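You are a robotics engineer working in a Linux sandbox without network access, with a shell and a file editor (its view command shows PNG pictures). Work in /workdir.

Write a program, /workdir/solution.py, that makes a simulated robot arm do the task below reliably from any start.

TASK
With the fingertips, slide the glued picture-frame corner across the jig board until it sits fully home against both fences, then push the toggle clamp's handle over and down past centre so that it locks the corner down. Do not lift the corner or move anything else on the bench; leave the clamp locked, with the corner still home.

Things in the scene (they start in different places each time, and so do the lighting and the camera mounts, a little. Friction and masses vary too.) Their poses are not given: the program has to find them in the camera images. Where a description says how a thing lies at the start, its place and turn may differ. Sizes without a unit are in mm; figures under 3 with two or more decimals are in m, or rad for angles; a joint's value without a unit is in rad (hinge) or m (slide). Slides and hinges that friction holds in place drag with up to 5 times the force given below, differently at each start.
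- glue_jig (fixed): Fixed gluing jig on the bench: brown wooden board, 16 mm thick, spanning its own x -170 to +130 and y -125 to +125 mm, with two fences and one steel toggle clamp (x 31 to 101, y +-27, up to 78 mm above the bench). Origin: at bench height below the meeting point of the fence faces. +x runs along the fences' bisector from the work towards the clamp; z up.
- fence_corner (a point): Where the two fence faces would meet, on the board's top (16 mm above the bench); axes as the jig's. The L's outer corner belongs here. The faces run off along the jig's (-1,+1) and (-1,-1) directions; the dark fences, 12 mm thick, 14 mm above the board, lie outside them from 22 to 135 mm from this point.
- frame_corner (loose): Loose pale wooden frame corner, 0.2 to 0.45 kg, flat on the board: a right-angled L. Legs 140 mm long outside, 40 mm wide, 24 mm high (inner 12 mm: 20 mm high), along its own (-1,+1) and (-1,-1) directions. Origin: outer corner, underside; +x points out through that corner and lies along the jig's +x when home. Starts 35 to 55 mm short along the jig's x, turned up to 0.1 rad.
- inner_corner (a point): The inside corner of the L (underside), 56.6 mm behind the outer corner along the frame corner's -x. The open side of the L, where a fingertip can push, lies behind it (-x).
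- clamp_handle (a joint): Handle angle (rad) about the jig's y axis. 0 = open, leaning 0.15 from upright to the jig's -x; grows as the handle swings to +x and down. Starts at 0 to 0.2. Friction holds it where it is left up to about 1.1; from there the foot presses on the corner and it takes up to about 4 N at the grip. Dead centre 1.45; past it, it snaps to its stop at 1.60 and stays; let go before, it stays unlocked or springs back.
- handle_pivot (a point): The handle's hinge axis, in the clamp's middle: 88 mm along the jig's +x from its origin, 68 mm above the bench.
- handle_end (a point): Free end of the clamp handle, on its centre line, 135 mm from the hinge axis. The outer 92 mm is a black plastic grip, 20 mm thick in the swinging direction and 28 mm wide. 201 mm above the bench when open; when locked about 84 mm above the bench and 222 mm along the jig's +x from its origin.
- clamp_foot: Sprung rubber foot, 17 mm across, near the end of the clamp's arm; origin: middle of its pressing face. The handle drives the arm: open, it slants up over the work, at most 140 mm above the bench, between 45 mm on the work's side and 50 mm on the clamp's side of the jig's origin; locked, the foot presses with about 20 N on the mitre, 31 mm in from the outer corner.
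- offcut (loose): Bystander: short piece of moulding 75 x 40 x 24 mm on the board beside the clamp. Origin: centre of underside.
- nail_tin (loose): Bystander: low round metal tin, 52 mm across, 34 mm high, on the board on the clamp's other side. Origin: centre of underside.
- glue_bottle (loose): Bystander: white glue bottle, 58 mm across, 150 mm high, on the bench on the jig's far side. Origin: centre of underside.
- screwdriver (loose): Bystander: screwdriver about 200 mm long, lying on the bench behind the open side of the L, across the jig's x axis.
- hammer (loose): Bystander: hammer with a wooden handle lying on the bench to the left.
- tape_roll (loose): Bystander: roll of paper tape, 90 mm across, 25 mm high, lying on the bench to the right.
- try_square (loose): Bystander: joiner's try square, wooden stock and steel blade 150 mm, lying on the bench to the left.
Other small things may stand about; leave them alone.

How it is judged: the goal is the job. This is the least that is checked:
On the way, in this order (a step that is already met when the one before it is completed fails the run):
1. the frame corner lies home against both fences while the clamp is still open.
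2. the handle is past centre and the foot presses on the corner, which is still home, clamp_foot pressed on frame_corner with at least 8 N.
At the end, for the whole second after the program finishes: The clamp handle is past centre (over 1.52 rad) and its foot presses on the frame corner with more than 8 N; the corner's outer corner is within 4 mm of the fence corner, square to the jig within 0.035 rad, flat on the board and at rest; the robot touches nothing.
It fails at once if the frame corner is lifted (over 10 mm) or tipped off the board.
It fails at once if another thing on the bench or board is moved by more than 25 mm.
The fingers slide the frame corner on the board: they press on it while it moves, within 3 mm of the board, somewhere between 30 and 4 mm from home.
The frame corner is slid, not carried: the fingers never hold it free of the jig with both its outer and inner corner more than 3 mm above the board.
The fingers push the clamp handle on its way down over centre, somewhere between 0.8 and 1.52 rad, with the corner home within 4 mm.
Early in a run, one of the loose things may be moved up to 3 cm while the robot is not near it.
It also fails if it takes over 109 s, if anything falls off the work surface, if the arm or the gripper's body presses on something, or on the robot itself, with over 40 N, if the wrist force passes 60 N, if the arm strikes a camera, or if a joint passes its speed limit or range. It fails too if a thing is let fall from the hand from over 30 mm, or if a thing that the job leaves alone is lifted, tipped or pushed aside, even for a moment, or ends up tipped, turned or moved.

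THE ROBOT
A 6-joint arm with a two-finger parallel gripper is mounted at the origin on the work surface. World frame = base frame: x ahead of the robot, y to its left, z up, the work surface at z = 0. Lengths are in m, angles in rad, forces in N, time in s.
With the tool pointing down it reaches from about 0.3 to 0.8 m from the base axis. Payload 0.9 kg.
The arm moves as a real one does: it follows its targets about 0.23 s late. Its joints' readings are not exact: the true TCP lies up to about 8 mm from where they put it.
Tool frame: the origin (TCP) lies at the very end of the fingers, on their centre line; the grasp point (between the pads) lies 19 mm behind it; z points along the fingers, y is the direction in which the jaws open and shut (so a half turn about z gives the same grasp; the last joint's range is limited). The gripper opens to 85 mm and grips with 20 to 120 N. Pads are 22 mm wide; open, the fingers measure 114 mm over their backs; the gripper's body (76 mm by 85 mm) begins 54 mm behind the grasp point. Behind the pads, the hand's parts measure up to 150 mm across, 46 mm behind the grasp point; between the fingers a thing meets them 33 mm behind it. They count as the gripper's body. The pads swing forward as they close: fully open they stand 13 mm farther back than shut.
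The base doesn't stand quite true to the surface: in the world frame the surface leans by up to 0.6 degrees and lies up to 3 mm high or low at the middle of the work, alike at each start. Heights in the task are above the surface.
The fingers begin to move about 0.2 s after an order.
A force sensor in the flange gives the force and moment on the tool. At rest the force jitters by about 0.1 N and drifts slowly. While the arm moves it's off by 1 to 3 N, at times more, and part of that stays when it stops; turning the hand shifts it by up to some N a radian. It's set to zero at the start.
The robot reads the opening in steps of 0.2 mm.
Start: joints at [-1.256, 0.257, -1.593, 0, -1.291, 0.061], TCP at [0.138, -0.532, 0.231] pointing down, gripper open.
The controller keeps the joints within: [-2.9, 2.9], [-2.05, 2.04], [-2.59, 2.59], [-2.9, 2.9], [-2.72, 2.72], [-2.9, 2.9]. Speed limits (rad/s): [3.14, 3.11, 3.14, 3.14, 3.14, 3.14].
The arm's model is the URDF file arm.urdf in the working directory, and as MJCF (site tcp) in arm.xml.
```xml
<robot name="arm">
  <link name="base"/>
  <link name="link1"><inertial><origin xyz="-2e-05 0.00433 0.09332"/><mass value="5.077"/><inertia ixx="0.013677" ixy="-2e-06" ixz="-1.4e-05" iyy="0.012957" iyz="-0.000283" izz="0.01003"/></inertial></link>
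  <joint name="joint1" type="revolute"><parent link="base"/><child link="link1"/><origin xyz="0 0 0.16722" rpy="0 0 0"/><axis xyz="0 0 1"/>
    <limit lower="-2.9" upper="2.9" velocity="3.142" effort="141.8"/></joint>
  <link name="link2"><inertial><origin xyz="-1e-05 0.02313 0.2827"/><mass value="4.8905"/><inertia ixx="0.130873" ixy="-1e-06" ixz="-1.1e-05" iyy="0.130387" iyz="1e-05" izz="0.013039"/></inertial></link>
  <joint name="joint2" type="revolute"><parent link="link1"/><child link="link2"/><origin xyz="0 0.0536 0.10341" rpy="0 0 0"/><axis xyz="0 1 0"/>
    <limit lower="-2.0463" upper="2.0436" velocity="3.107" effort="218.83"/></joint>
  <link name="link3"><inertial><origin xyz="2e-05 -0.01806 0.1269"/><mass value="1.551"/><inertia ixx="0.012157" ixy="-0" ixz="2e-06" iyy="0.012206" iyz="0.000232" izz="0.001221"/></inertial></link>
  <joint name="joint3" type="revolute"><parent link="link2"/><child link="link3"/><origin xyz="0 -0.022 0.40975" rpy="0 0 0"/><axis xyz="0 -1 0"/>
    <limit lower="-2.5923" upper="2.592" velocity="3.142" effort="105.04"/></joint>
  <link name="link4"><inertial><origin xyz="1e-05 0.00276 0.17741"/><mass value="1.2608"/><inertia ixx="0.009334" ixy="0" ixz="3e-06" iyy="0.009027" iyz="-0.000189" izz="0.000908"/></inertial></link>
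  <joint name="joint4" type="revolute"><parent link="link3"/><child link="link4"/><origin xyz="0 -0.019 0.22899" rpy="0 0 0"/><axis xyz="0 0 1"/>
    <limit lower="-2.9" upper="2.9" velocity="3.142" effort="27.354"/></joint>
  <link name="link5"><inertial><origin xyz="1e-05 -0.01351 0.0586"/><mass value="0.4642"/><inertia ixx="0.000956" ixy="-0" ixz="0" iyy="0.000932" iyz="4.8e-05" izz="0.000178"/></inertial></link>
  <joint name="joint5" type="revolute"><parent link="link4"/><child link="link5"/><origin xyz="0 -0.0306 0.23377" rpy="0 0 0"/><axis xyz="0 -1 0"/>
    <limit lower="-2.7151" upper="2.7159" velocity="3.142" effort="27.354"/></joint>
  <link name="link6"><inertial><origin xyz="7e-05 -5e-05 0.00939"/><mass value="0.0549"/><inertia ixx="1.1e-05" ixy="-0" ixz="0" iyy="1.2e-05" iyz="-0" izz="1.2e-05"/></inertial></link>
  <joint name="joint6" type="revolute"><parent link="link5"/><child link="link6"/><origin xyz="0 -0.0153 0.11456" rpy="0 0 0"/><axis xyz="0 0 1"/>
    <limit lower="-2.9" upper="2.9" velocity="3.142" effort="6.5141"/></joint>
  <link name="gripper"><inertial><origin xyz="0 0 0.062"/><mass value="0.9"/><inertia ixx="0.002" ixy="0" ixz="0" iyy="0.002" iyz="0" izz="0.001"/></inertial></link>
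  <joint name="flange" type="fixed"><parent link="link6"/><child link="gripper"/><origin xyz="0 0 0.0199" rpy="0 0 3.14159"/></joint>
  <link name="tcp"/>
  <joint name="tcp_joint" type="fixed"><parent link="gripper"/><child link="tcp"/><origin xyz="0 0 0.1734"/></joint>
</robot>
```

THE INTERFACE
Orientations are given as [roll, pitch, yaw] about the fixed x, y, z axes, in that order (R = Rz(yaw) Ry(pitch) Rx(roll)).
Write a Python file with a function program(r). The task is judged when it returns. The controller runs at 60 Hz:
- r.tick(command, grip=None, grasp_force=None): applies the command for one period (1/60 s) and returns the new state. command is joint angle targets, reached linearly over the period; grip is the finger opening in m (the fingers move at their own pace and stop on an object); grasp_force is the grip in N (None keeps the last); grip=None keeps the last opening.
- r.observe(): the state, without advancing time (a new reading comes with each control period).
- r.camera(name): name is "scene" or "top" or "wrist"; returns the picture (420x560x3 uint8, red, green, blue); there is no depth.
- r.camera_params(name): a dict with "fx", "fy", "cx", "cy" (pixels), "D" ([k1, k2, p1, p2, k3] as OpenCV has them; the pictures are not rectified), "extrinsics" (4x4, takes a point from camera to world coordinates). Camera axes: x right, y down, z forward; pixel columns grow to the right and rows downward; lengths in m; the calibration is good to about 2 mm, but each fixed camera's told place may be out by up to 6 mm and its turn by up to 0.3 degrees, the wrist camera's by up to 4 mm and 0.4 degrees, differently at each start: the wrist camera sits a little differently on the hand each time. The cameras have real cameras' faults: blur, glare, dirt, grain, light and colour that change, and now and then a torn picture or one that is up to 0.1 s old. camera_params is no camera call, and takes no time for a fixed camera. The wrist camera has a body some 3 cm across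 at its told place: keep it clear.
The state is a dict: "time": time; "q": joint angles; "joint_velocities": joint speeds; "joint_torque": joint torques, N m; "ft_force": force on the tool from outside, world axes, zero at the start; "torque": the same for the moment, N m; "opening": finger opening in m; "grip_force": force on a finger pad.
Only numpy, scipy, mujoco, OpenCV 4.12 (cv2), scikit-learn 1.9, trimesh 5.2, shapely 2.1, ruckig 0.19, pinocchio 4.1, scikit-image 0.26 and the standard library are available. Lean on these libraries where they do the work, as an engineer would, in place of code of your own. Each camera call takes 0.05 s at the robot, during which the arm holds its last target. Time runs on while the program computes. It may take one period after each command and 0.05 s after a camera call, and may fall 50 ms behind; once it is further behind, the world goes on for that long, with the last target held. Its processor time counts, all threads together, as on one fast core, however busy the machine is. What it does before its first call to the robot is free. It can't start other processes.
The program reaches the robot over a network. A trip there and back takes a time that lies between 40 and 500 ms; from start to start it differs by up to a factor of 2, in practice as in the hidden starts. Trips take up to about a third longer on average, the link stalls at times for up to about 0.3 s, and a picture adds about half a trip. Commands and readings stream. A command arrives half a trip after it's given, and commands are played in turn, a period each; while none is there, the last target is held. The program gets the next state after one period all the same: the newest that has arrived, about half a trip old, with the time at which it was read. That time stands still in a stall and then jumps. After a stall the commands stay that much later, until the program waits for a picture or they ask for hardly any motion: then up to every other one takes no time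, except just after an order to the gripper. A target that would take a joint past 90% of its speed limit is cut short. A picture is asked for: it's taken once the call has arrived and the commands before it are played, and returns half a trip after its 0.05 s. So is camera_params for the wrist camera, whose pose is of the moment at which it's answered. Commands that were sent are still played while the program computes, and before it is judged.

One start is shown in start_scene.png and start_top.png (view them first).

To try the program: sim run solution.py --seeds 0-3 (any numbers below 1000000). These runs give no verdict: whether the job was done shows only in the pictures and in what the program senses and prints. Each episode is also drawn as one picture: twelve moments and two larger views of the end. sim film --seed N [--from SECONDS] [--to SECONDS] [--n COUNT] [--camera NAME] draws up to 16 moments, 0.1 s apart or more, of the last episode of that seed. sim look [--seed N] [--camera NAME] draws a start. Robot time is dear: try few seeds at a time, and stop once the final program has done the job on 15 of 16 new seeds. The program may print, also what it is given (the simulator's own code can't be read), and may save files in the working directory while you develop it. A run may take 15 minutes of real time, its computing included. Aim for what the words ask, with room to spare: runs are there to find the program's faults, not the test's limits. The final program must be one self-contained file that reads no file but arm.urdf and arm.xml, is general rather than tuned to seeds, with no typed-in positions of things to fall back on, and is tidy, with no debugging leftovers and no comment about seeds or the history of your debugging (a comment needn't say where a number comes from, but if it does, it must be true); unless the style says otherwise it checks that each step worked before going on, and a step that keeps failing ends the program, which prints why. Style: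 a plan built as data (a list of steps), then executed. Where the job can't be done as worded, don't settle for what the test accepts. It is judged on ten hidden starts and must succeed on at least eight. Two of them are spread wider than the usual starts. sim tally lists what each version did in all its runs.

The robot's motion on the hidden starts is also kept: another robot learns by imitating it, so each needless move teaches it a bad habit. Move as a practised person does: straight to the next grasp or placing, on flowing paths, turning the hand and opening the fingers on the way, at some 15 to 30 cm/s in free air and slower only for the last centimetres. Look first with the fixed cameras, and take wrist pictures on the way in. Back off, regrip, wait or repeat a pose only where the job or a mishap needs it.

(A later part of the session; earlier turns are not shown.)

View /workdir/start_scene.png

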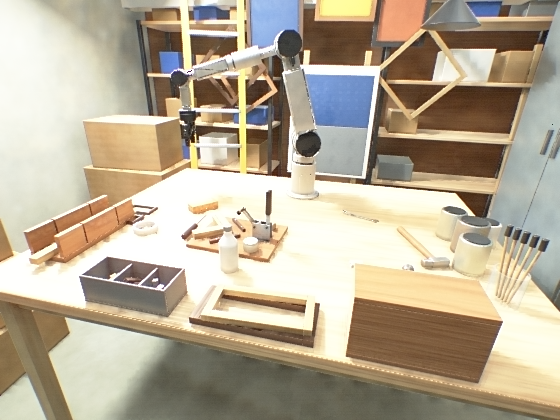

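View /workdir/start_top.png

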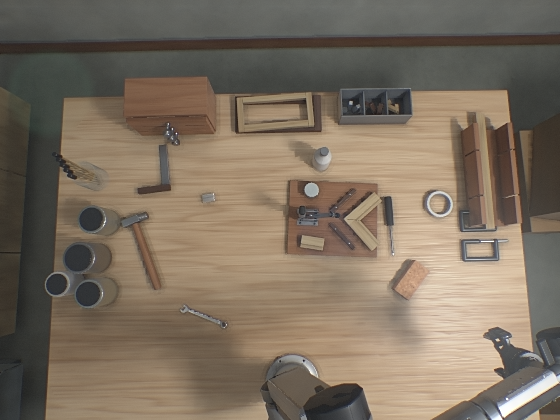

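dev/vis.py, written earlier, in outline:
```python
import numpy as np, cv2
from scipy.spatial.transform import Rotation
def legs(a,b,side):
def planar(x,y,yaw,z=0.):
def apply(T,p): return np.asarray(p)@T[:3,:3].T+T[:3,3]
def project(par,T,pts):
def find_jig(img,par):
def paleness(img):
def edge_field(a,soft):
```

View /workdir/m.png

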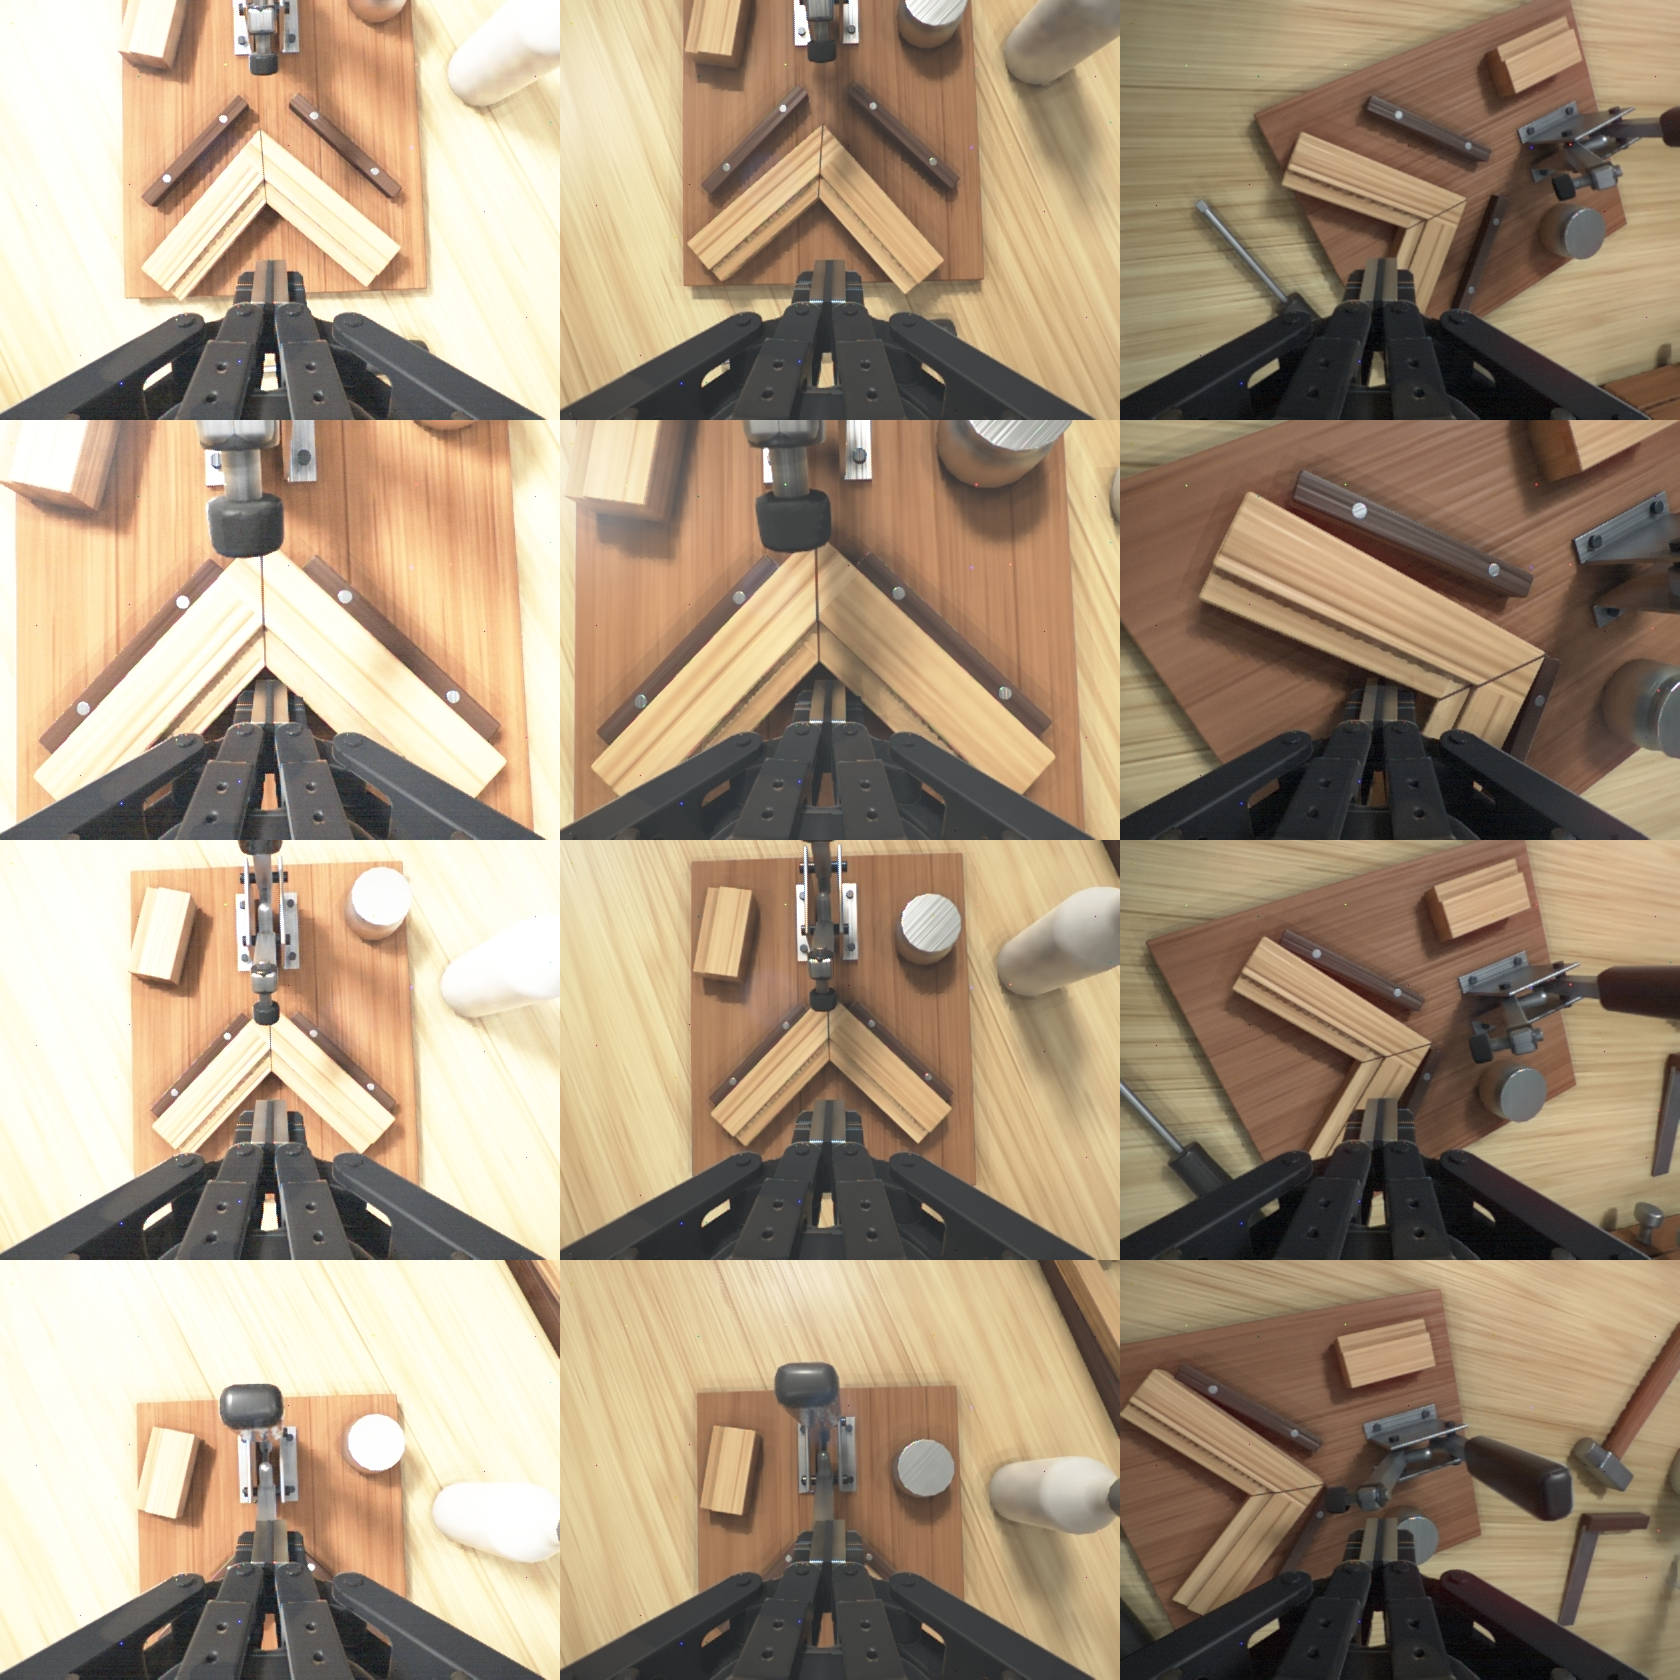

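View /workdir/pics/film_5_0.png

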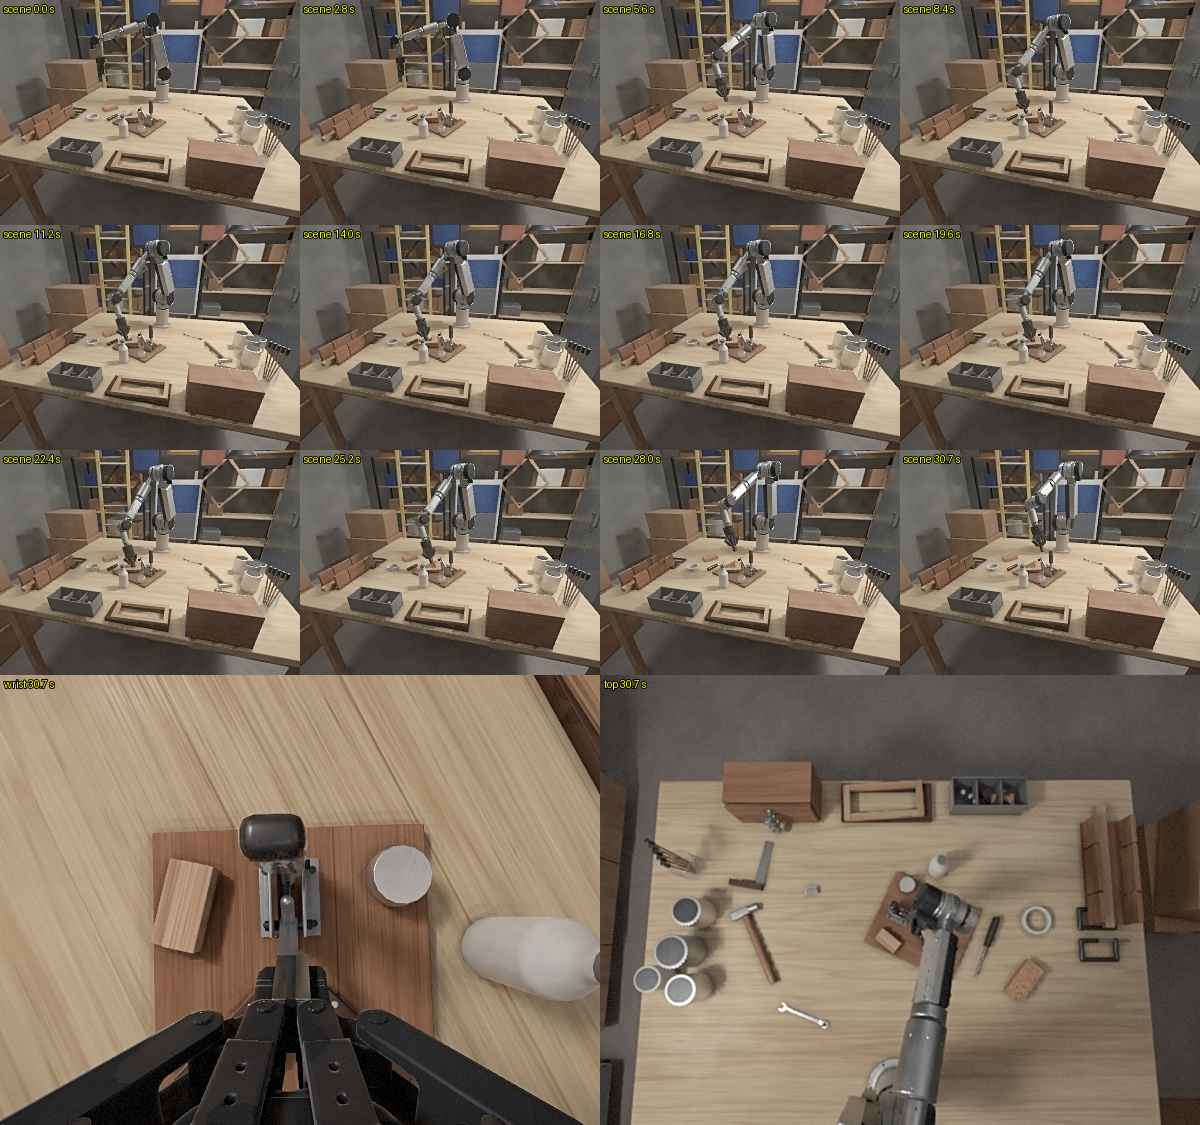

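```bash
cd /workdir; cat > dev/t4.py <<'E'
import sys;sys.path.insert(0,'dev')
from vis import *
import pickle
d=pickle.load(open('data/ex1_575.pkl','rb'));im,par=d['top']
print(find_jig(im,par),d['J'],par['extrinsics'])
p=pickle.load(open('data/probe0.pkl','rb'));print(find_jig(*p['top']))
a=paleness(im);a=np.clip((a-a.mean())*80+128,0,255).astype(np.uint8)
cv2.imwrite('m.png',cv2.resize(np.hstack([im,np.dstack([a]*3)]),None,fx=1.6,fy=1.6)[...,::-1])
E
python dev/t4.py
```

View /workdir/m.png

```text
(array([0.82223904, 0.57517091, 0.1045415 , 1.95476876]), np.float64(0.5455162525177002)) [[-0.37460659 -0.92718385  0.          0.57517091]
 [ 0.92718385 -0.37460659  0.          0.1045415 ]
 [ 0.          0.          1.          0.        ]
 [ 0.          0.          0.          1.        ]] [[-1.99639970e-02 -9.88229615e-01  1.51669598e-01  3.78744007e-01]
 [-9.99796245e-01  2.01857096e-02 -7.78881754e-05  3.61185805e-03]
 [-2.98458706e-03 -1.51640250e-01 -9.88431245e-01  1.28569747e+00]
 [ 0.00000000e+00  0.00000000e+00  0.00000000e+00  1.00000000e+00]]
(array([0.82288384, 0.57517091, 0.1045415 , 1.95476876]), np.float64(0.5450631380081177))
```

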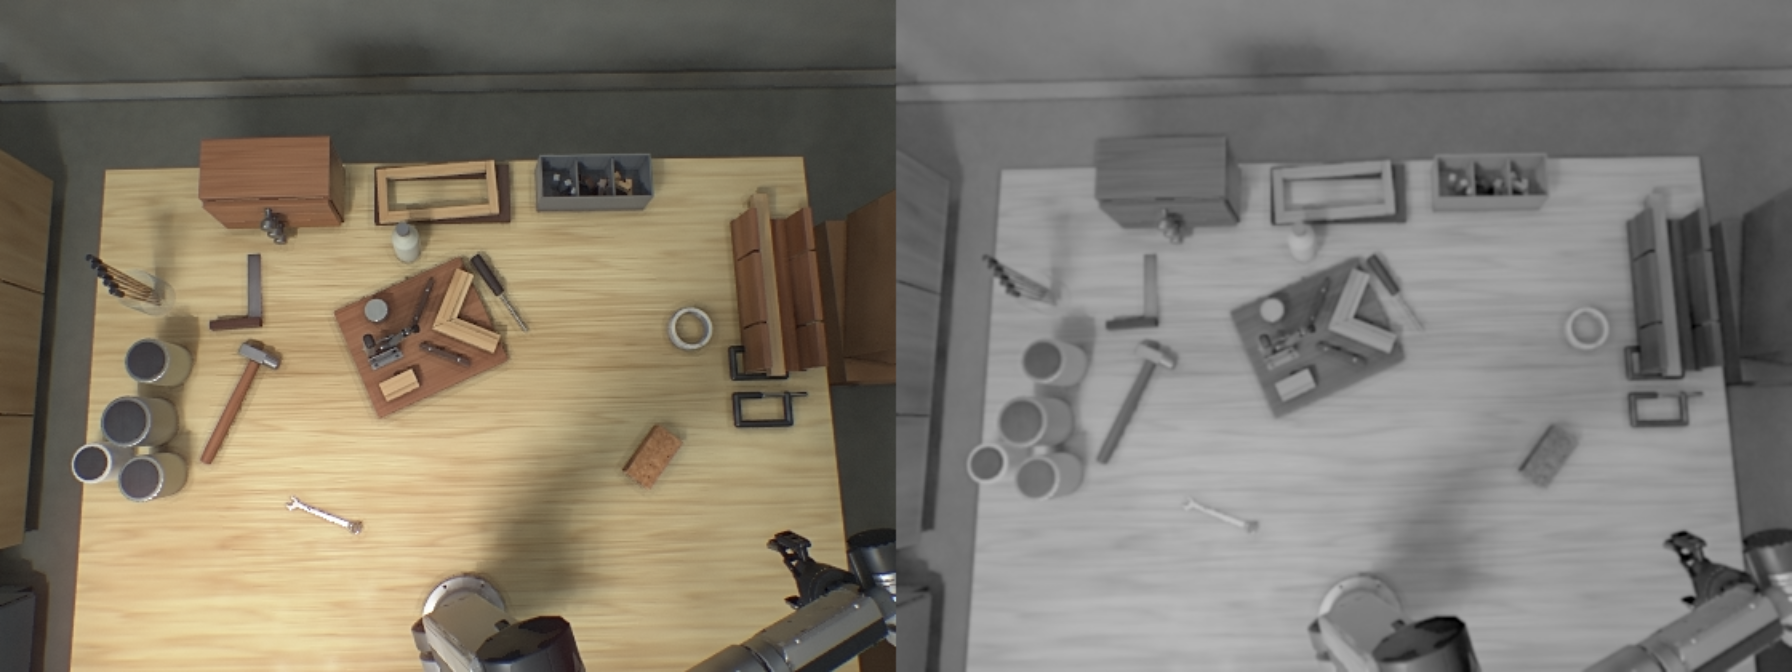

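```bash
cd /workdir; cat > dev/t5.py <<'E'
import pickle,glob,numpy as np,cv2
a=[];b=[]
for f in sorted(glob.glob('data/ex1*')):
    d=pickle.load(open(f,'rb'))
    a.append(cv2.resize(d['pics'][1][0][240:400,110:430],None,fx=3,fy=3,interpolation=cv2.INTER_CUBIC))
    b.append(cv2.resize(d['pics'][1][0][70:230,120:440],None,fx=3,fy=3,interpolation=cv2.INTER_CUBIC))
cv2.imwrite('m.png',np.hstack([np.vstack(a),np.vstack(b)])[...,::-1])
E
python dev/t5.py
```

View /workdir/m.png

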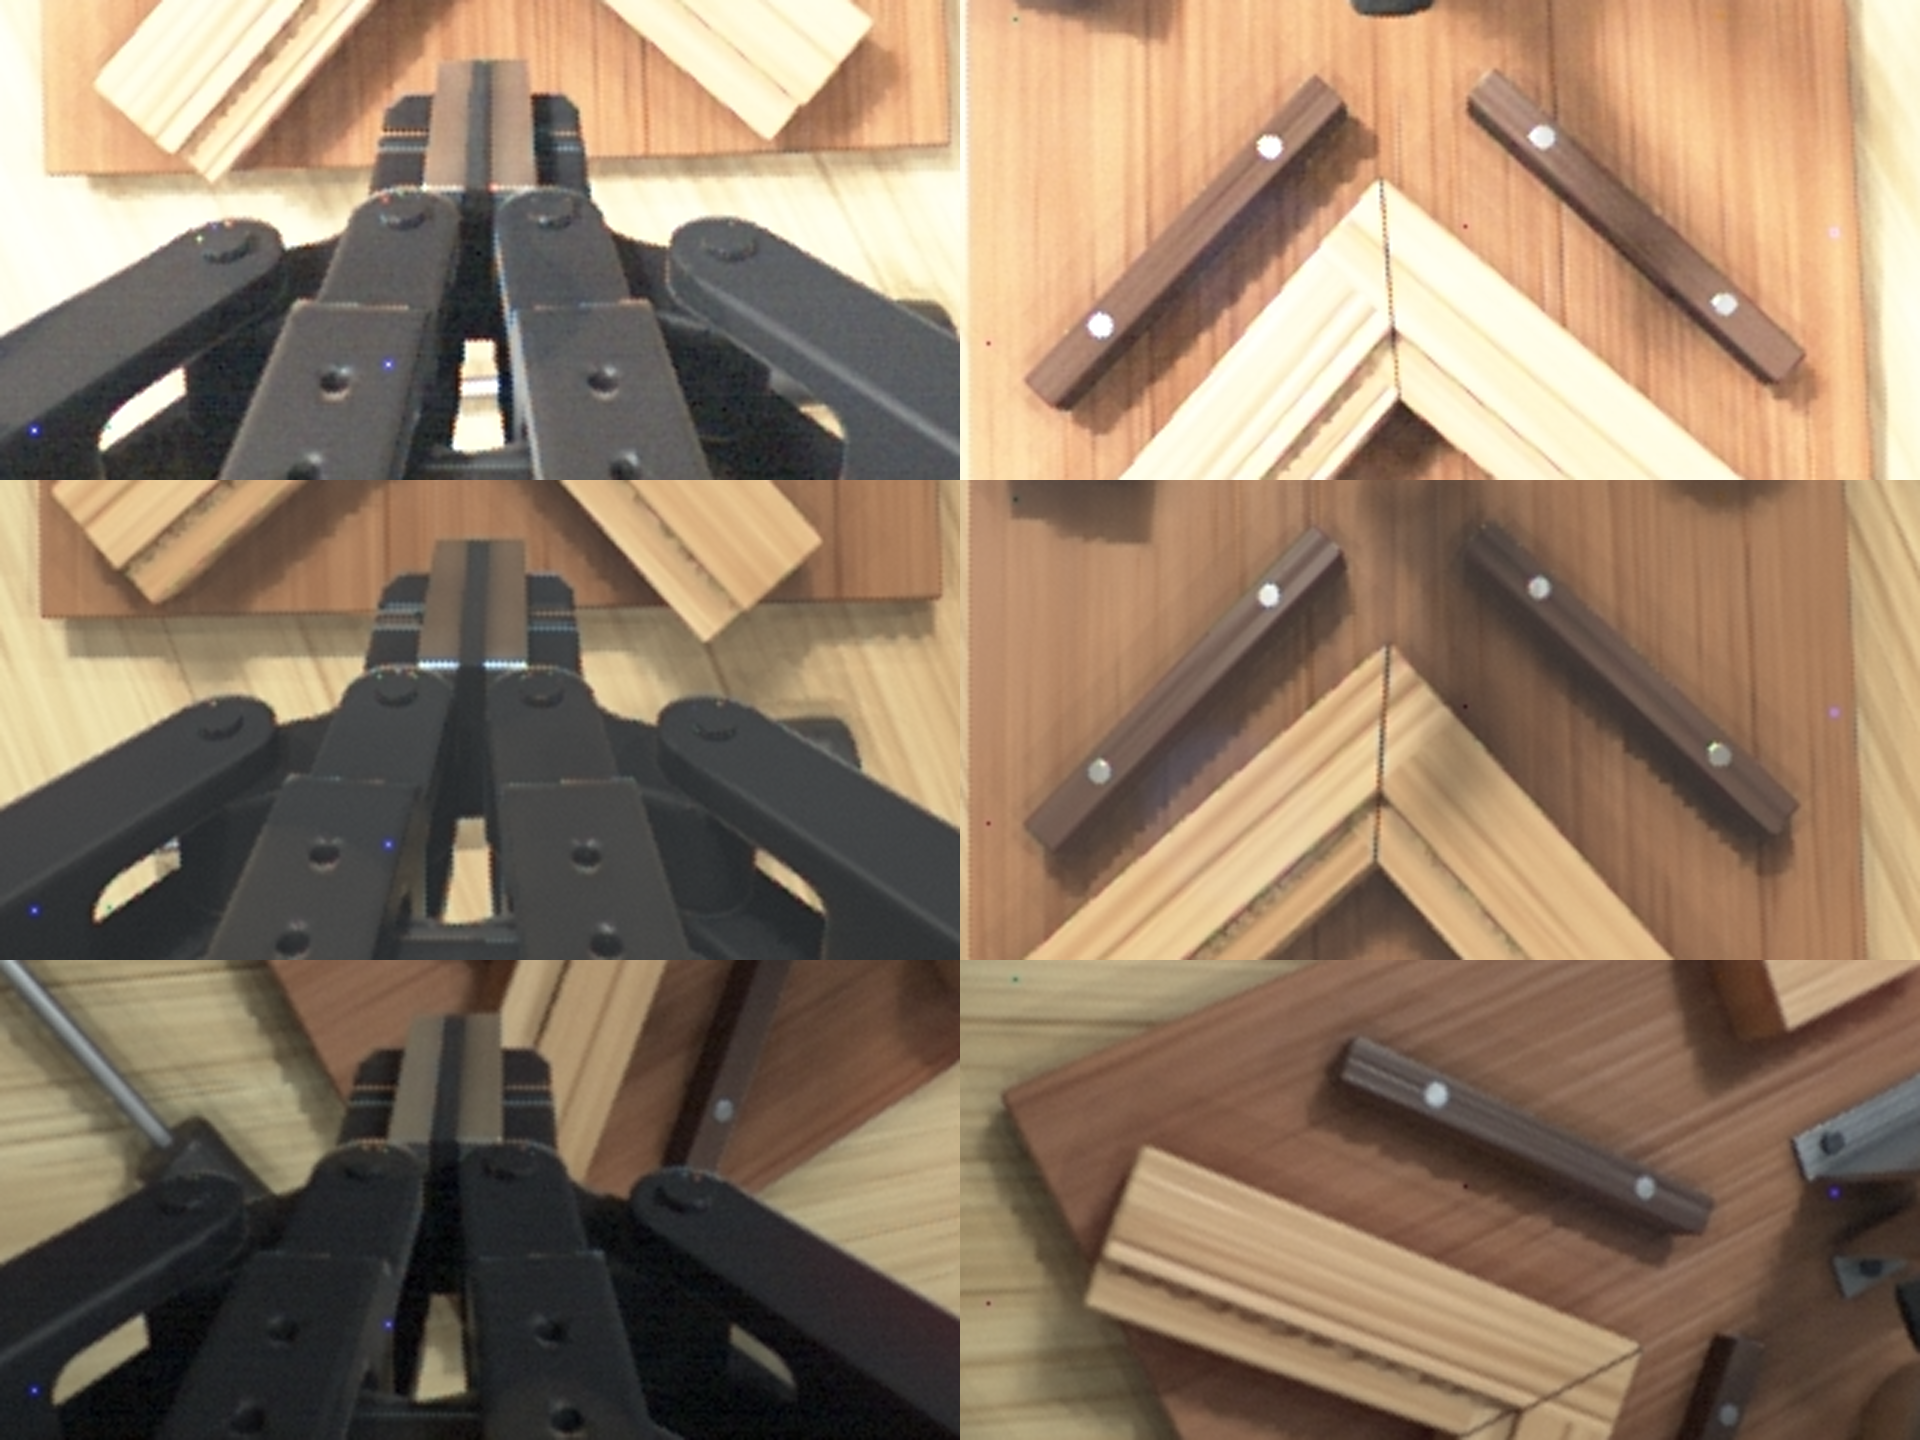

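```bash
cd /workdir; for s in $(seq 10 39); do p=$(sim look --seed $s --camera wrist | cut -d' ' -f2); mv $p data/wr_$s.png; done
python -c "
import cv2,numpy as np,pickle,glob
ims=[cv2.imread(f'data/wr_{s}.png') for s in range(10,40)]
t=[i[240:420,:] for i in ims[:12]]
a=np.vstack([np.hstack(t[i:i+3]) for i in range(0,12,3)])
d=pickle.load(open('data/ex1_542.pkl','rb'))
b=cv2.resize(d['pics'][0][0][240:420,70:490,::-1],None,fx=4,fy=4,interpolation=cv2.INTER_CUBIC)
cv2.imwrite('m.png',np.vstack([b,a]))"
```

View /workdir/m.png

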